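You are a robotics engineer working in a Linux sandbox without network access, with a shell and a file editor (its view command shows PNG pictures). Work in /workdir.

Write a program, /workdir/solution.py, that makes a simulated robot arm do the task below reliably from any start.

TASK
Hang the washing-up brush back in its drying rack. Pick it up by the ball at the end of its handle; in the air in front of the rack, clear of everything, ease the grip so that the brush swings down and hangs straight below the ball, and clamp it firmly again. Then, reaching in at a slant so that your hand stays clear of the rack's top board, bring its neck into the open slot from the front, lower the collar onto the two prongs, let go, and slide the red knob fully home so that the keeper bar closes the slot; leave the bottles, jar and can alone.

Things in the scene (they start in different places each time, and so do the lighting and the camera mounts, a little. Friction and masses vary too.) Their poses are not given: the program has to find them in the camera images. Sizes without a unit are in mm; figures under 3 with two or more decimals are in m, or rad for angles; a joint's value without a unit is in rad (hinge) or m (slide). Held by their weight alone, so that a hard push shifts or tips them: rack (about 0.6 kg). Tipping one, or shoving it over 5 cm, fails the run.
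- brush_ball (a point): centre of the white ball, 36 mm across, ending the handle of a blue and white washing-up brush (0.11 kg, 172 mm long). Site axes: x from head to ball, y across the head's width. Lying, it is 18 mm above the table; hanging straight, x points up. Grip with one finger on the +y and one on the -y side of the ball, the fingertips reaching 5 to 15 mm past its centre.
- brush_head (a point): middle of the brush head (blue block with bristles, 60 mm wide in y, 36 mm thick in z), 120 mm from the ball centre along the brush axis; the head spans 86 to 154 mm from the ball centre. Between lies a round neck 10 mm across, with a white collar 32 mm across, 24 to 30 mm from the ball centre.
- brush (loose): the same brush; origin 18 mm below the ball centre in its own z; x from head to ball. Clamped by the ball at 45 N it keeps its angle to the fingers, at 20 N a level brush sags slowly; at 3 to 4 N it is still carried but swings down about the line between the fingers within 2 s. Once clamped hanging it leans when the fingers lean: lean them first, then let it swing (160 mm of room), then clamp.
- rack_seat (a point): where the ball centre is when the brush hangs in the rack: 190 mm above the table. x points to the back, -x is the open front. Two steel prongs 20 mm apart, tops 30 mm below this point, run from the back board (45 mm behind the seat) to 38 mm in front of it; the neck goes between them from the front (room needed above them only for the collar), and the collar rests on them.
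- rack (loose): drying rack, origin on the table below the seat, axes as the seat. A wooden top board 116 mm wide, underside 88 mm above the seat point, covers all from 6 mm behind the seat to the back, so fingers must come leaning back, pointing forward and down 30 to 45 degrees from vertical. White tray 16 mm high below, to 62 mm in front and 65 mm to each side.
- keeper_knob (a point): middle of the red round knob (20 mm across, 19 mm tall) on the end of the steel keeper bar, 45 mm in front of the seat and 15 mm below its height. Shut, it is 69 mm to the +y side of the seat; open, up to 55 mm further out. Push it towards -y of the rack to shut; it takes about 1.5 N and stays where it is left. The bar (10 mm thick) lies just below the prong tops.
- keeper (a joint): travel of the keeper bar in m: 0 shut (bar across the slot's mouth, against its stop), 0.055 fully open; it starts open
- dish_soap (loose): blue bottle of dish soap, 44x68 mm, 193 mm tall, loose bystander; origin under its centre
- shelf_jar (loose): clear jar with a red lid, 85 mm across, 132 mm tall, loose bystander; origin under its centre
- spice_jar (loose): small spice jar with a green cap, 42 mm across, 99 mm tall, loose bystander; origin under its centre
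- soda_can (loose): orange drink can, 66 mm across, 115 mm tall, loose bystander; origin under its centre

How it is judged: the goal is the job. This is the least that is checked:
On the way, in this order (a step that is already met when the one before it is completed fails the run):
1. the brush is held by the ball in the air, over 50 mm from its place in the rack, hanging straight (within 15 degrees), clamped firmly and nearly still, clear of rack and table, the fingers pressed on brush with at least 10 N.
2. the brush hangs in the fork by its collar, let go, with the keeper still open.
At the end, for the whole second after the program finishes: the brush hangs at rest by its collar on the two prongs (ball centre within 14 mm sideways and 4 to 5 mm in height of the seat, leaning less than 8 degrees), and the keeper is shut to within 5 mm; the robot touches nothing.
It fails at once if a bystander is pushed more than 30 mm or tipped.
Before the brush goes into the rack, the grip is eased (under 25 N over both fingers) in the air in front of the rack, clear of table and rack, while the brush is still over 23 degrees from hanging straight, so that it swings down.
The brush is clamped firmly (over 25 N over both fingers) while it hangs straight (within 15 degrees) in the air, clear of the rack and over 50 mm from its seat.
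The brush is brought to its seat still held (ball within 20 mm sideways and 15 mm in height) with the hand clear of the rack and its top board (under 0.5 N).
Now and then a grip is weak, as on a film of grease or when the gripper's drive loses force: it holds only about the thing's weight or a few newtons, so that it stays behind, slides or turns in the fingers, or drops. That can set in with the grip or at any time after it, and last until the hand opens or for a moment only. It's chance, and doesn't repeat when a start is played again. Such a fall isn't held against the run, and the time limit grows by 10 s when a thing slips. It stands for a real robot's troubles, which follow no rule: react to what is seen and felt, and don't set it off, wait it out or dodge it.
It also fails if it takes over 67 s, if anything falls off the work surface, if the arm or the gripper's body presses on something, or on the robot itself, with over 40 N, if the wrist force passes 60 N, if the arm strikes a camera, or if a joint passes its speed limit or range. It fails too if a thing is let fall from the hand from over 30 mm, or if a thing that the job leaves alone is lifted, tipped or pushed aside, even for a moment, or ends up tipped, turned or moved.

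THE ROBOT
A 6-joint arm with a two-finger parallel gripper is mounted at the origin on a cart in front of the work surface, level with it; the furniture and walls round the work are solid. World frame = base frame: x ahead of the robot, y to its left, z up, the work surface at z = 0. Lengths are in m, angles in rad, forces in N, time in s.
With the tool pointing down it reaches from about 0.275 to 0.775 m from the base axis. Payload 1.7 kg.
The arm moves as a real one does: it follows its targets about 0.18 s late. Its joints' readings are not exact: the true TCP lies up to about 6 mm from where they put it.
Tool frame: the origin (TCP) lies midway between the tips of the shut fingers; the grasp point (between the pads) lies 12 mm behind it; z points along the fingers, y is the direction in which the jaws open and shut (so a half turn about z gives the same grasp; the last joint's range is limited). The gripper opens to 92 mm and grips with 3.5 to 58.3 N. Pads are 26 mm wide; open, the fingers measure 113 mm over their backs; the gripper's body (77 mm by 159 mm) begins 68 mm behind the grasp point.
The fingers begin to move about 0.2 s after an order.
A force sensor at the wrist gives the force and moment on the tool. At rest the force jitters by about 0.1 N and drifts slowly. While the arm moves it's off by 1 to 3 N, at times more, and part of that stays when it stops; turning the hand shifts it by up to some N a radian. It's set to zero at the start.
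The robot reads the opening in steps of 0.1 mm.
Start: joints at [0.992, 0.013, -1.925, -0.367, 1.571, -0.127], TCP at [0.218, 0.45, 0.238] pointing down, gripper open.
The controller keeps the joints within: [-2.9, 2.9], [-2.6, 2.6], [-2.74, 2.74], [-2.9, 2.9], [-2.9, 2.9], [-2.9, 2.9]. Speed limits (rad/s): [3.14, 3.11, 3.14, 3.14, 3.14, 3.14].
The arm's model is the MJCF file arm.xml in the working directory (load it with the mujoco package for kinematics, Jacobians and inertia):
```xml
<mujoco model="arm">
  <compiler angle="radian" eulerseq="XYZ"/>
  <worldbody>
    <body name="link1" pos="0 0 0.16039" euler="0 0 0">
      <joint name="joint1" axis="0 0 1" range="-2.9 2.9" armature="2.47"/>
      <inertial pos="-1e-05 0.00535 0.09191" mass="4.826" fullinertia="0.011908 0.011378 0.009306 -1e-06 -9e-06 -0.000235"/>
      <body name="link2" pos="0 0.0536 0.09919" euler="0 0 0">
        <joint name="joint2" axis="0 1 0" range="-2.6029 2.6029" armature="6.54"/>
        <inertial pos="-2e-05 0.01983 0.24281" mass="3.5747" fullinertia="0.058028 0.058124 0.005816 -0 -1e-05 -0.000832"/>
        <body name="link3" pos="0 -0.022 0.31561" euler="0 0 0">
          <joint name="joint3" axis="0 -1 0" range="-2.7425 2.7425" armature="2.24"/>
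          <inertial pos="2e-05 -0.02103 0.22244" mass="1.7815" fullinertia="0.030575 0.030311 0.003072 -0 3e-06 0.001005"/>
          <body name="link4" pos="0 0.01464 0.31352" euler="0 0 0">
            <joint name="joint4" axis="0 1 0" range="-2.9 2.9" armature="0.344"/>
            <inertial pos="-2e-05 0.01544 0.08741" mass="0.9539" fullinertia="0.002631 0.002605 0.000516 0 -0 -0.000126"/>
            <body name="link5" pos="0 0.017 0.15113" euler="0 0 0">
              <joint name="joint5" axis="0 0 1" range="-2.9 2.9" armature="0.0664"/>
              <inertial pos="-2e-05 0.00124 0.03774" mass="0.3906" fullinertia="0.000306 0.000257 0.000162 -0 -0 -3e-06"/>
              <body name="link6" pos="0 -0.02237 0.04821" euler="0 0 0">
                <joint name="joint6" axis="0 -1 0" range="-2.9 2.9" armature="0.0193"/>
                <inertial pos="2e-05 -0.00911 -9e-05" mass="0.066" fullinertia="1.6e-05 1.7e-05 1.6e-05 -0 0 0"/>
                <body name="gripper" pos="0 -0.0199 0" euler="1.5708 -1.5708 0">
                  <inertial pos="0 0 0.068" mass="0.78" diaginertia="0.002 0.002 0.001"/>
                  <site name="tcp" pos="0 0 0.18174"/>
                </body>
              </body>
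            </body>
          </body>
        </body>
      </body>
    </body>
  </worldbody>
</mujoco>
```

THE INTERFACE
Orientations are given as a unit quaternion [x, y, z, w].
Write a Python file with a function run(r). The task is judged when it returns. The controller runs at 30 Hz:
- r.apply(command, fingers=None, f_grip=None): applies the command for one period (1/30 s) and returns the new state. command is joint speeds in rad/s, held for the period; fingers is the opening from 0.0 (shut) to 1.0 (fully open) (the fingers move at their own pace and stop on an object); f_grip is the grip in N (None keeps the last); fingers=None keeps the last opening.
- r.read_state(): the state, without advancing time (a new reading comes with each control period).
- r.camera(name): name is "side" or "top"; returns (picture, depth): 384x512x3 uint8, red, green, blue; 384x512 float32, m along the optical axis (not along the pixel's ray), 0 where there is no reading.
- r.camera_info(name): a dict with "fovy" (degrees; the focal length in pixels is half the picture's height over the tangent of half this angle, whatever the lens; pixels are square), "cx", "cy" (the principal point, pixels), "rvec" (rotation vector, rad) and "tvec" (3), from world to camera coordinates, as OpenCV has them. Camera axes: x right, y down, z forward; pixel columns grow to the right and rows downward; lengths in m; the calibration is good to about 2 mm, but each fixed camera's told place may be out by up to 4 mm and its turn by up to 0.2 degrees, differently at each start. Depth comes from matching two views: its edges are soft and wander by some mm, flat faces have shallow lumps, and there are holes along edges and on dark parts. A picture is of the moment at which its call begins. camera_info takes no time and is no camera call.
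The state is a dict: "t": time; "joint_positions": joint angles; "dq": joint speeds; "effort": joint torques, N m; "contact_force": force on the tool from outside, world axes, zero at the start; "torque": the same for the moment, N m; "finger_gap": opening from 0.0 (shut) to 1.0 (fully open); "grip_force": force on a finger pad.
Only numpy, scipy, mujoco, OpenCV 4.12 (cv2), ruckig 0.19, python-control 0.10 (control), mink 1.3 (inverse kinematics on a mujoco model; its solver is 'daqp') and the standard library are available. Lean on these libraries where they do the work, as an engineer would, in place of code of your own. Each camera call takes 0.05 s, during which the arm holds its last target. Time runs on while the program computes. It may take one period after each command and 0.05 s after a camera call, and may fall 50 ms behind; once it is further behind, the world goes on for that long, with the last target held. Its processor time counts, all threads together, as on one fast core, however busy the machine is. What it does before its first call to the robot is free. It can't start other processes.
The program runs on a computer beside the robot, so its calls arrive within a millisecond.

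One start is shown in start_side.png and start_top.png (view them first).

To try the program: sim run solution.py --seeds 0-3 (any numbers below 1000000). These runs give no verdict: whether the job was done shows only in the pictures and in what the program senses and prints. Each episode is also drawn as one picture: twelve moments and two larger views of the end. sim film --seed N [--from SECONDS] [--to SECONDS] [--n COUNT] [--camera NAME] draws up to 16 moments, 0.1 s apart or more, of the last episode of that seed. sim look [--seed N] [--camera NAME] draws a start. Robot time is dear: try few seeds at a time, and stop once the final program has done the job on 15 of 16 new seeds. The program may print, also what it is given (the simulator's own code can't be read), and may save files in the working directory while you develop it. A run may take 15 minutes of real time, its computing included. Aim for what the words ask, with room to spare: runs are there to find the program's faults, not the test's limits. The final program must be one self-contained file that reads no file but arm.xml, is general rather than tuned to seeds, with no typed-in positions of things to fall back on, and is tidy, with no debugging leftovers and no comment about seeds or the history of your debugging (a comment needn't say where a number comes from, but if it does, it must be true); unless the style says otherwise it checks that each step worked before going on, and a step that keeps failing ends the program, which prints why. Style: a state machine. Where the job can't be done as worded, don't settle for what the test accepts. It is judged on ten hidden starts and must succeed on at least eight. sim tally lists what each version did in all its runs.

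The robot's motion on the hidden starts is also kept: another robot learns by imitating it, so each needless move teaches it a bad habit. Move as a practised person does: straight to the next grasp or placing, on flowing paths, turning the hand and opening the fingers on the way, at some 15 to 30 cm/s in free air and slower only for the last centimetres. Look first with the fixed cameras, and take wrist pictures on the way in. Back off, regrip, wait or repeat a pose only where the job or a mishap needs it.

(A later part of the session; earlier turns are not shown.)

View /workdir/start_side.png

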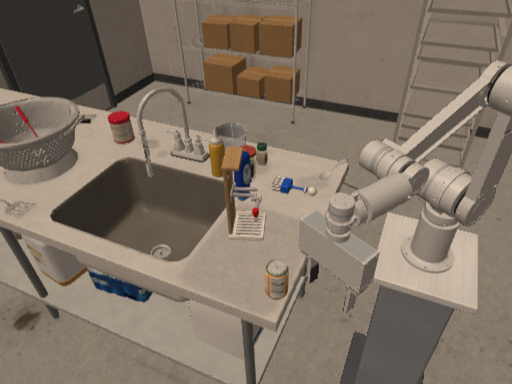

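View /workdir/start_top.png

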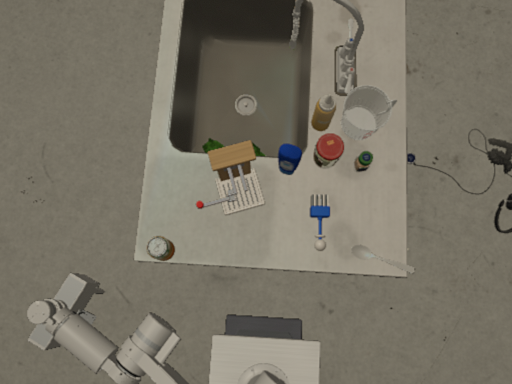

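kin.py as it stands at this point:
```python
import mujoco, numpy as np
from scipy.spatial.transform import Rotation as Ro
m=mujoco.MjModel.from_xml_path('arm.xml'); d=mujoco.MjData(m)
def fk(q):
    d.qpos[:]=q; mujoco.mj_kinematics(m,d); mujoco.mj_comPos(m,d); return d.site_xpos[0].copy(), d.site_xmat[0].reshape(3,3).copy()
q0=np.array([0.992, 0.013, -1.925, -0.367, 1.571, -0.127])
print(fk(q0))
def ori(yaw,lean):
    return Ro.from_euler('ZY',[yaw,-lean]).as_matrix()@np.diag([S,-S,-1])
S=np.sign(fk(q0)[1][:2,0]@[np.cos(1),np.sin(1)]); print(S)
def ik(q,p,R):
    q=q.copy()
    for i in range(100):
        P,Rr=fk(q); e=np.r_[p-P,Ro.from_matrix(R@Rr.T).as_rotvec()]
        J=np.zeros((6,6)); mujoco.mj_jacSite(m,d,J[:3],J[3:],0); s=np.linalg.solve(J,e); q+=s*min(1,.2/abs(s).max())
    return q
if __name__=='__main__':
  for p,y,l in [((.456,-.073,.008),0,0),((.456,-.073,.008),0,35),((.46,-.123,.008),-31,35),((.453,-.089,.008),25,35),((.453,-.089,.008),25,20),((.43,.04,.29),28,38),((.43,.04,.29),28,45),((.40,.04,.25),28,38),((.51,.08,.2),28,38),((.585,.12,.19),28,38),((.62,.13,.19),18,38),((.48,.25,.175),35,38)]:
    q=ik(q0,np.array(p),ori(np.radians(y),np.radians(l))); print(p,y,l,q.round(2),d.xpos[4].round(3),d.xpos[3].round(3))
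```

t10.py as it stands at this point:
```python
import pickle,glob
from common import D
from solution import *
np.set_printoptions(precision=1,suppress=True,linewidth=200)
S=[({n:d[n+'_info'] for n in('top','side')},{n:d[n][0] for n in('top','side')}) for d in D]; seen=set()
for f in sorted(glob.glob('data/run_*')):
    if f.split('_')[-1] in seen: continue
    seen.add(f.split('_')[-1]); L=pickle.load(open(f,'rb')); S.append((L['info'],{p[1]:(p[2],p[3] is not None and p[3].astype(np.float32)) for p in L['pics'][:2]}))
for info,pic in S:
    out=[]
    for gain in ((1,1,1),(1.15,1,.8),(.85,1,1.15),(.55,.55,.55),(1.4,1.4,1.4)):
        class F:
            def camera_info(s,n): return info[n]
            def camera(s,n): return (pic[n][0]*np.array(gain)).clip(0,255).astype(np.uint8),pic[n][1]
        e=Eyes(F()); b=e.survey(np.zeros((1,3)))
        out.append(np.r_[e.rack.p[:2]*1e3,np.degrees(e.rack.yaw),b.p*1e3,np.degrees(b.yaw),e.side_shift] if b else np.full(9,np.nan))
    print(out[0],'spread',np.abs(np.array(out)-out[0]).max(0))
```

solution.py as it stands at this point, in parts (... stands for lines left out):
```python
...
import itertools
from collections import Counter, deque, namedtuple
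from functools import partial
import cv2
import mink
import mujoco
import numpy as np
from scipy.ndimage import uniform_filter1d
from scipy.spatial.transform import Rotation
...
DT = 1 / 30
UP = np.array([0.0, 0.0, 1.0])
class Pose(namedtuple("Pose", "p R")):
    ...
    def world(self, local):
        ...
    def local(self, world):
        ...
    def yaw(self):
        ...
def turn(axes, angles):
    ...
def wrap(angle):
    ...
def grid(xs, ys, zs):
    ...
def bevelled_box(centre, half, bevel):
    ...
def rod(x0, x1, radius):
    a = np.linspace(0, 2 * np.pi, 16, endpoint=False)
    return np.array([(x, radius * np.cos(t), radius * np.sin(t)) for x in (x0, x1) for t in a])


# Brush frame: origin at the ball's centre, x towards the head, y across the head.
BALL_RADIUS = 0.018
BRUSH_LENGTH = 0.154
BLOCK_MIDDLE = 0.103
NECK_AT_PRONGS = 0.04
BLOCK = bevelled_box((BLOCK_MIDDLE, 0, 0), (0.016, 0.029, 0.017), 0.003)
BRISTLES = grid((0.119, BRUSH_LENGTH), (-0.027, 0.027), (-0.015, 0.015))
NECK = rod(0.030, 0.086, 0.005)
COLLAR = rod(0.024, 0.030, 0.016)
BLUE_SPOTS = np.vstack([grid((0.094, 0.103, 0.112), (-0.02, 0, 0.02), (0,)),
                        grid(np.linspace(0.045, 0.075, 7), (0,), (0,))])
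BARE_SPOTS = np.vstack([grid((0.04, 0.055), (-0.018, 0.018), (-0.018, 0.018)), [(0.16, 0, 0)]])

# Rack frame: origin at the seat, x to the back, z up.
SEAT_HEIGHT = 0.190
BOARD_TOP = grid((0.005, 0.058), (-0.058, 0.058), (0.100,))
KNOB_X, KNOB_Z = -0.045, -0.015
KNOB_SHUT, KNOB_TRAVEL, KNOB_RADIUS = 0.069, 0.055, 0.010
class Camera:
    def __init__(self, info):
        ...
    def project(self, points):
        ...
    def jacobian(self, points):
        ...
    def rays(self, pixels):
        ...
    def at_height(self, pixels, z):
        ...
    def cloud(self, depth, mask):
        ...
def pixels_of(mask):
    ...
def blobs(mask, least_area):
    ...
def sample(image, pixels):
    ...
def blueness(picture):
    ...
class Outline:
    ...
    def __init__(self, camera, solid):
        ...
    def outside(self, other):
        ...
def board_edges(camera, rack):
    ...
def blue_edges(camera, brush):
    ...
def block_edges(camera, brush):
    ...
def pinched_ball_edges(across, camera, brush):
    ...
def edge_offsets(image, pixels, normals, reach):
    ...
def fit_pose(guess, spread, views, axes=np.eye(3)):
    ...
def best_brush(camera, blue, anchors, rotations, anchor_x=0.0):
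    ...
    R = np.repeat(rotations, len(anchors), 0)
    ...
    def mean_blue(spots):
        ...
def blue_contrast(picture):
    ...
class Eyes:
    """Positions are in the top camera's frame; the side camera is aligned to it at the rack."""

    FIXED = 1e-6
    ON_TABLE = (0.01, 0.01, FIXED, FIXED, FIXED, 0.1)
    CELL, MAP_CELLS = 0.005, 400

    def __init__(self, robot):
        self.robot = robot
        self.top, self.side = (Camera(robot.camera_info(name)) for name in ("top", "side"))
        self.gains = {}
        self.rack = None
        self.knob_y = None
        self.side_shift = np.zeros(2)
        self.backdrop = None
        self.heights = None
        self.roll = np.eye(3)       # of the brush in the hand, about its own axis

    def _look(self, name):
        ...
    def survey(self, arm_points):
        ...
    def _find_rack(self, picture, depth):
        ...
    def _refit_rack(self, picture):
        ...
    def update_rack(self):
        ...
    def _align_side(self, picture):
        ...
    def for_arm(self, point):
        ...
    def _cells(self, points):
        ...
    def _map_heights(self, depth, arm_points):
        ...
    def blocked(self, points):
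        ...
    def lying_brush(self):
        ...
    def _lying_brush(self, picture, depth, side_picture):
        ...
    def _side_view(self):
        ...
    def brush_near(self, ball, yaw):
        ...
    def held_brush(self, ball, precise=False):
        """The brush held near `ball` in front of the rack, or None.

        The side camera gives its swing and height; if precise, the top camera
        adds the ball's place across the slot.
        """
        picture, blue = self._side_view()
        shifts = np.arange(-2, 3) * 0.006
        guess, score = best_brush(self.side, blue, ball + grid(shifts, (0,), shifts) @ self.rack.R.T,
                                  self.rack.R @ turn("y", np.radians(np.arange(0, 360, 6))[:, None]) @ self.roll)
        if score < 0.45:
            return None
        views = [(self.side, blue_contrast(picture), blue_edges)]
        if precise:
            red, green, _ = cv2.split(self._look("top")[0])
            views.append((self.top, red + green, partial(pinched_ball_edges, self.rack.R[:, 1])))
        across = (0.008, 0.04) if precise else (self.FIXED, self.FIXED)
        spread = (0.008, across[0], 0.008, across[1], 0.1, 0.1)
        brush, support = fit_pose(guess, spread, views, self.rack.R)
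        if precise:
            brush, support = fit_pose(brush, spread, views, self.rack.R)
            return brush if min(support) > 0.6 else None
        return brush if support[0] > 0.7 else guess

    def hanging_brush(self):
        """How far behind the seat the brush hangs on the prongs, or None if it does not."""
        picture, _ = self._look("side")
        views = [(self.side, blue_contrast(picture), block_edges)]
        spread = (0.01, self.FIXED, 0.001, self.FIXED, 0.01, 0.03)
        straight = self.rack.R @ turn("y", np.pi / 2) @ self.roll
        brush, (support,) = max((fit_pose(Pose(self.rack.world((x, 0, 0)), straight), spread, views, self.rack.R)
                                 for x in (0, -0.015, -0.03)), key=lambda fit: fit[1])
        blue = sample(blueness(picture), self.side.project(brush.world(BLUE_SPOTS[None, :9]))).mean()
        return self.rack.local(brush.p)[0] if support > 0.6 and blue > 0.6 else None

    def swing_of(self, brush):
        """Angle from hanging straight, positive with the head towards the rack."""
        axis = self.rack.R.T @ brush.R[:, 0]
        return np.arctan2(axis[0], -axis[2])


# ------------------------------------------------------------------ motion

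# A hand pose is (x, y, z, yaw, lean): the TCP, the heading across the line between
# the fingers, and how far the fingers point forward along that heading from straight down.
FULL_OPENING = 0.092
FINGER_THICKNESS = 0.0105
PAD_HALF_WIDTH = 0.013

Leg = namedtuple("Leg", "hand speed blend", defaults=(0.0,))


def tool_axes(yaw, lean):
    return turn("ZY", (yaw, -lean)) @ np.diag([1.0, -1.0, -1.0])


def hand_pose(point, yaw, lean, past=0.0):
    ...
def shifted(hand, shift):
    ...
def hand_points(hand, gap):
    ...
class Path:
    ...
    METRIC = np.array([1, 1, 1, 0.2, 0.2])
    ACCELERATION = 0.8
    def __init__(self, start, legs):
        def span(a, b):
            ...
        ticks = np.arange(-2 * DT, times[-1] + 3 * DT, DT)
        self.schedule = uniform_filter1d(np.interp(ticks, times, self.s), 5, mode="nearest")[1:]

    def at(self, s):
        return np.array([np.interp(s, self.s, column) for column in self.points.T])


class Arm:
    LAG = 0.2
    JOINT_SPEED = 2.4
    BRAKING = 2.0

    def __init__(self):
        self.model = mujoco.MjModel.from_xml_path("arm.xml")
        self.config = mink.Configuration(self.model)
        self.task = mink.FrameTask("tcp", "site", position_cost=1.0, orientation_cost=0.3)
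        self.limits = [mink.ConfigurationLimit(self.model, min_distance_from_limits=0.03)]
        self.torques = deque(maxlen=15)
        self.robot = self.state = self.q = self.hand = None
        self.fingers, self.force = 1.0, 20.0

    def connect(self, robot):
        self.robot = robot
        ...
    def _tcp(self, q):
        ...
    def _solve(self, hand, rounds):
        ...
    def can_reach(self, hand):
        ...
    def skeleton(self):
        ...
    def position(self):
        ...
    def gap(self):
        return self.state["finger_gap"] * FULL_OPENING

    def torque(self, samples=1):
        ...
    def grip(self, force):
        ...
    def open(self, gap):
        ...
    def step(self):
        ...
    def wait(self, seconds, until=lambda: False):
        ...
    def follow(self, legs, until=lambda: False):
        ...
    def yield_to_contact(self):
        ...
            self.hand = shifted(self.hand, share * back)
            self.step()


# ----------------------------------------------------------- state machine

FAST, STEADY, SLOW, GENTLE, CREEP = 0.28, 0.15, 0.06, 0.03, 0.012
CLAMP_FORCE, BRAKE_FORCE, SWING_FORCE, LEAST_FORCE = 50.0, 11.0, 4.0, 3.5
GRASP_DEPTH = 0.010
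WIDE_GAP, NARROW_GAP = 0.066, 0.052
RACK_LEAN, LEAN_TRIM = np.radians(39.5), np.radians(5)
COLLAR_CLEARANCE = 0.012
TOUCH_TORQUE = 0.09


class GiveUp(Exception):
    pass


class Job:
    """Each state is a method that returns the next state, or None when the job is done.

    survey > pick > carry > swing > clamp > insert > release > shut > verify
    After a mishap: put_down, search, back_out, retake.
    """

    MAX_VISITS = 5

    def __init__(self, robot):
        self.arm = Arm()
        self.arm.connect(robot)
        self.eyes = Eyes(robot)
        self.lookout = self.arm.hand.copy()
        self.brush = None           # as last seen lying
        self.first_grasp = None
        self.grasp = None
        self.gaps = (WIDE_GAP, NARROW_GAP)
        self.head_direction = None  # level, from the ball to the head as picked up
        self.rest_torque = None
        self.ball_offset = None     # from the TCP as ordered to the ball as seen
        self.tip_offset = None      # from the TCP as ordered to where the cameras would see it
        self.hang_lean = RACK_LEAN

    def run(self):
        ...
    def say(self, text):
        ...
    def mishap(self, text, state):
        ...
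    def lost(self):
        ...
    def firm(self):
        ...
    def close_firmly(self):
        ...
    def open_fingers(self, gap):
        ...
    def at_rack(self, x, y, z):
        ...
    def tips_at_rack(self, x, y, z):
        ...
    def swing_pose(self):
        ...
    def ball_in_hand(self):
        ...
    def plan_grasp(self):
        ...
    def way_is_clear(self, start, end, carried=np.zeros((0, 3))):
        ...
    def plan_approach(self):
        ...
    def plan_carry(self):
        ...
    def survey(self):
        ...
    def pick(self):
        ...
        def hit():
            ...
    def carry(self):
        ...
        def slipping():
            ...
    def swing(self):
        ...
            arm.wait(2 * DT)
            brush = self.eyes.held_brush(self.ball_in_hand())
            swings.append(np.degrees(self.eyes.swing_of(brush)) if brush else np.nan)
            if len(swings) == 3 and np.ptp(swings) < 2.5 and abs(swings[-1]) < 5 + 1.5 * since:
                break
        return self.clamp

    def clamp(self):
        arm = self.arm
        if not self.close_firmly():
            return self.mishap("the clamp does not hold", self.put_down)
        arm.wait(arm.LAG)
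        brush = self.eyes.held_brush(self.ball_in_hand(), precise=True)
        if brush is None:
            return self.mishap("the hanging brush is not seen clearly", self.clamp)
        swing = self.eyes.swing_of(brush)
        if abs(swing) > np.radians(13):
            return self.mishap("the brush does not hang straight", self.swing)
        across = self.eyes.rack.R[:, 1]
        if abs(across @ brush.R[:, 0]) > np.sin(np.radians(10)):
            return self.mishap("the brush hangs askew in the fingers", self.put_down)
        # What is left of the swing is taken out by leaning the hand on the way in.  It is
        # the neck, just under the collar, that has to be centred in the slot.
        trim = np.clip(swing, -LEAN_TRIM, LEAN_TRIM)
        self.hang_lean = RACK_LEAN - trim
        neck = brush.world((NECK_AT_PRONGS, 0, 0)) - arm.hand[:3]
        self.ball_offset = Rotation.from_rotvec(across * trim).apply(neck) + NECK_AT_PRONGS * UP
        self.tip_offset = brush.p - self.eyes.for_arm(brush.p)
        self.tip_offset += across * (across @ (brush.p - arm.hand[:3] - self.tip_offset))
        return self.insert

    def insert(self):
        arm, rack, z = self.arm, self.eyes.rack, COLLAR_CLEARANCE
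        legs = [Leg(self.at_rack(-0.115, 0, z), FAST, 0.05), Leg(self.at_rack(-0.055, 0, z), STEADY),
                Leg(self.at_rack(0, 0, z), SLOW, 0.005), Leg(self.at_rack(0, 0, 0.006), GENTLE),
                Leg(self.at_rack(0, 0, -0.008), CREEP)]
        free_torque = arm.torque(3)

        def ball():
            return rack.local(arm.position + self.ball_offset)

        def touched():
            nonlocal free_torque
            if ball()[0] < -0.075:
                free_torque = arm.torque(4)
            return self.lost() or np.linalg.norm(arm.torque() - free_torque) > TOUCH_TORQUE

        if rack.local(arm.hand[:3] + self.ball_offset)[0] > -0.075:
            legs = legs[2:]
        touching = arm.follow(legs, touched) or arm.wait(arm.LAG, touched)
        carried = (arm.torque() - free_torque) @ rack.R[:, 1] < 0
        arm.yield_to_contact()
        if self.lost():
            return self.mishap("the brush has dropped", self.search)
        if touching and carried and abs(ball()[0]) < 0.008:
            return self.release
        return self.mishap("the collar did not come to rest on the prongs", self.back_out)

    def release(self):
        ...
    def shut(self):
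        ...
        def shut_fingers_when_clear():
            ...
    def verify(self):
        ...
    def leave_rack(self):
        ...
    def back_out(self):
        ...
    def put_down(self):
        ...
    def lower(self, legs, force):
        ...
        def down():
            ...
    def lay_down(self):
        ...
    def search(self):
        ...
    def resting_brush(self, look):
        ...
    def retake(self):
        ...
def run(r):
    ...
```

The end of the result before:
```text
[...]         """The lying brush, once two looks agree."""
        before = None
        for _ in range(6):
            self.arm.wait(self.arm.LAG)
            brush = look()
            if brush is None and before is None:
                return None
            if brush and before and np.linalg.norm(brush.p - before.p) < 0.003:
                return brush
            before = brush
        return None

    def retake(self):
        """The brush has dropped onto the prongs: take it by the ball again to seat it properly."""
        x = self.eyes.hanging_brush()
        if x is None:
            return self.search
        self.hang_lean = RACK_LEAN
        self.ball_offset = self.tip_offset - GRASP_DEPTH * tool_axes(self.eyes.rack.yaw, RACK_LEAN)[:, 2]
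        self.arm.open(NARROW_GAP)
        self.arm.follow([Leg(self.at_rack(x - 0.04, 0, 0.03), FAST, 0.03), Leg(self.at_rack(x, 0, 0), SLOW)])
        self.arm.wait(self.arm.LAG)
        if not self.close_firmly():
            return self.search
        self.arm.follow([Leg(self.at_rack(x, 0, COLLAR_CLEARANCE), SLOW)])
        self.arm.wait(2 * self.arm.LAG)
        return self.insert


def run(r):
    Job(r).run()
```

```bash
cd /workdir; cat > e7.py <<'E'
exec(open('ed.py').read())
rep('''    def __init__(self):
        self.model''','''    def __init__(self, robot):
        self.model''')
rep('''        self.robot = self.state = self.q = self.hand = None
        self.fingers, self.force = 1.0, 20.0

    def connect(self, robot):
''','''        self.fingers, self.force = 1.0, 20.0
''')
rep('''Arm()
        self.arm.connect(robot)''','Arm(robot)')
rep('''class Arm:
''','''class Arm:
    """Keeps the ordered hand pose (self.hand) and turns it into joint speeds."""

''')
between("BLUE_SPOTS = np.vstack","BARE_SPOTS =",'''# Spots that look blue, and spots that do not, when a guessed pose is right.
BLOCK_SPOTS = grid((0.094, 0.103, 0.112), (-0.02, 0, 0.02), (0,))
BLUE_SPOTS = np.vstack([BLOCK_SPOTS, grid(np.linspace(0.045, 0.075, 7), (0,), (0,))])
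''')
rep("BLUE_SPOTS[None, :9]","BLOCK_SPOTS[None]")
rep("return brush if min(support) > 0.6 else None","return brush if support[0] > 0.6 and support[1] > 0.4 else None")
rep('''"the hanging brush is not seen clearly", self.clamp)''','''"the brush is not seen where it should hang", self.put_down)''')
rep('''# A hand pose is (x, y, z, yaw, lean): the TCP, the heading across the line between
# the fingers, and how far the fingers point forward along that heading from straight down.
FULL_OPENING''','FULL_OPENING')
rep('''Leg = namedtuple''','''# A hand pose is (x, y, z, yaw, lean): the TCP, the heading across the line between
# the fingers, and how far the fingers point forward along that heading from straight down.
# A leg runs to a hand pose; the corner into the next leg is rounded over the length `blend`.
Leg = namedtuple''')
between("CLAMP_FORCE, BRAKE_FORCE","\n\nclass GiveUp",'''CLAMP_FORCE = 50.0                      # holds the brush at its angle
BRAKE_FORCE = 11.0                      # lets it swing, and damps the swing
SWING_FORCE, LEAST_FORCE = 4.0, 3.5     # let it settle
GRASP_DEPTH = 0.010                     # fingertips past the ball's centre
WIDE_GAP, NARROW_GAP = 0.066, 0.052
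RACK_LEAN, LEAN_TRIM = np.radians(39.5), np.radians(5)
COLLAR_CLEARANCE = 0.012                # over the prongs on the way in
TOUCH_TORQUE = 0.09                     # the wrist's moment shows a touch more cleanly than its force
''')
rep('''        self.gaps = (WIDE_GAP, NARROW_GAP)
        self.head''','''        self.gaps = (WIDE_GAP, NARROW_GAP)  # openings to try at the next pick
        self.head''')
rep("        self.rest_torque = None\n","        self.rest_torque = None     # at the grasp, before closing\n")
rep('''    def insert(self):
''','''    def insert(self):
        """Down and in along the slot, then lower until the prongs are felt to take the weight."""
''')
rep('''    def clamp(self):
''','''    def clamp(self):
        """Clamp the hanging brush and measure it against the rack."""
''')
open('solution.py','w').write(s)
E
python e7.py; cat >> t10.py <<'E'
    print('hang',e.hanging_brush())
h=np.zeros(5);print(Path(h,[Leg(h,.1)]).schedule)
E
python t10.py | grep -v spread | sort | uniq -c; python - <<'E'
import pickle,glob,numpy as np,io,contextlib
with contextlib.redirect_stdout(io.StringIO()): import kin
for f in sorted(glob.glob('data/run_*')):
    L=pickle.load(open(f,'rb')); g=lambda k:np.array([l[k] for l in L['log']]); t=g('t'); T=g('torque'); p0,R=L['rack']
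    m=[(a,b) for a,b in zip(L['marks'],L['marks'][1:]) if a[1]=='insert' and b[1]=='release']
    if not m: continue
    i=np.flatnonzero((t>m[-1][0][0])&(t<m[-1][1][0])); B=np.array([(kin.fk(q)[0]+L['off']-p0)@R for q in g('joint_positions')[i]])
    if B[0,0]>-.075: continue
    k=np.flatnonzero(B[:,0]<-.075)[-1]; ref=T[i[k]-3:i[k]+1].mean(0); dev=np.linalg.norm(T[i[k:]]-ref,axis=1); n=np.argmax(dev>.09) or len(dev)
    print(f[-10:],'max before touch %.3f'%dev[:n-2].max(),'entry yz',(B[np.argmax(B[:,0]>-.06)][1:]*1e3).round(1))
E
```

```text
      1 [0. 0. 0. 0. 0.]
     22 hang None
_39290.pkl max before touch 0.066 entry yz [ 1.1 12.1]
_48583.pkl max before touch 0.049 entry yz [ 2.7 10.4]
_39698.pkl max before touch 0.046 entry yz [ 0.6 11.3]
_46779.pkl max before touch 0.057 entry yz [ 1.5 13.9]
_49108.pkl max before touch 0.059 entry yz [ 7.1 15.9]
_23392.pkl max before touch 0.074 entry yz [ 3.6 14.5]
6_8617.pkl max before touch 0.052 entry yz [-2.2 14.1]
7_8617.pkl max before touch 0.055 entry yz [ 1.2 13.2]
1_3841.pkl max before touch 0.040 entry yz [-1.5 13.3]
_34592.pkl max before touch 0.057 entry yz [-3.4 15.5]
_40424.pkl max before touch 0.051 entry yz [-0.1 16.1]
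_32901.pkl max before touch 0.066 entry yz [ 4.  15.2]
_34592.pkl max before touch 0.052 entry yz [-3.  12.3]
_39960.pkl max before touch 0.055 entry yz [ 2.4 15.8]
4_9858.pkl max before touch 0.053 entry yz [ 1.8 13.3]
```

```bash
cd /workdir; sed -i 's/^TOUCH_TORQUE = 0.09 /TOUCH_TORQUE = 0.11 /' solution.py; sim run solution.py --seeds 100-107 > f1.txt 2>&1; cat > sum.py <<'E'
import sys,re
for l in open(sys.argv[1]):
    if re.search(r' s  (survey|pick|carry|swing|clamp|insert|release|shut|verify)$',l.rstrip()) or 'printed' in l: continue
    print(l.rstrip().replace('(forces smoothed over 0.04 s; joint_speed as a share of its limit)',''))
E
python sum.py f1.txt
```

```text
seed 100: ran (18.14 s, 0.14 s of it while the program computed)
  peaks : {'wrist_N': 3.03, 'joint_speed': 0.35}
     16.7 s  done: the brush hangs in the rack and the keeper is shut
seed 101: ran (18.12 s, 0.2 s of it while the program computed)
  peaks : {'wrist_N': 2.92, 'joint_speed': 0.49}
     16.7 s  done: the brush hangs in the rack and the keeper is shut
seed 102: ran (18.47 s, 0.09 s of it while the program computed)
  peaks : {'wrist_N': 3.17, 'joint_speed': 0.4}
     17.1 s  done: the brush hangs in the rack and the keeper is shut
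seed 103: ran (18.1 s, 0.08 s of it while the program computed)
  peaks : {'wrist_N': 2.23, 'joint_speed': 0.43}
     16.7 s  done: the brush hangs in the rack and the keeper is shut
seed 104: ran (17.98 s)
  peaks : {'wrist_N': 3.78, 'joint_speed': 0.36}
     16.6 s  done: the brush hangs in the rack and the keeper is shut
seed 105: ran (18.57 s)
  peaks : {'wrist_N': 2.76, 'joint_speed': 0.49}
     17.2 s  done: the brush hangs in the rack and the keeper is shut
seed 106: ran (19.27 s, 0.14 s of it while the program computed)
  peaks : {'wrist_N': 3.55, 'joint_speed': 0.49}
     17.9 s  done: the brush hangs in the rack and the keeper is shut
seed 107: ran (18.23 s, 0.1 s of it while the program computed)
  peaks : {'wrist_N': 2.86, 'joint_speed': 0.37}
     16.8 s  done: the brush hangs in the rack and the keeper is shut
seed 100 drawn, picture: /workdir/pics/film_44_100.png
seed 101 drawn, picture: /workdir/pics/film_44_101.png
seed 102 drawn, picture: /workdir/pics/film_44_102.png
seed 103 drawn, picture: /workdir/pics/film_44_103.png
seed 104 drawn, picture: /workdir/pics/film_44_104.png
seed 105 drawn, picture: /workdir/pics/film_44_105.png
seed 106 drawn, picture: /workdir/pics/film_44_106.png
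seed 107 drawn, picture: /workdir/pics/film_44_107.png
8 run
```

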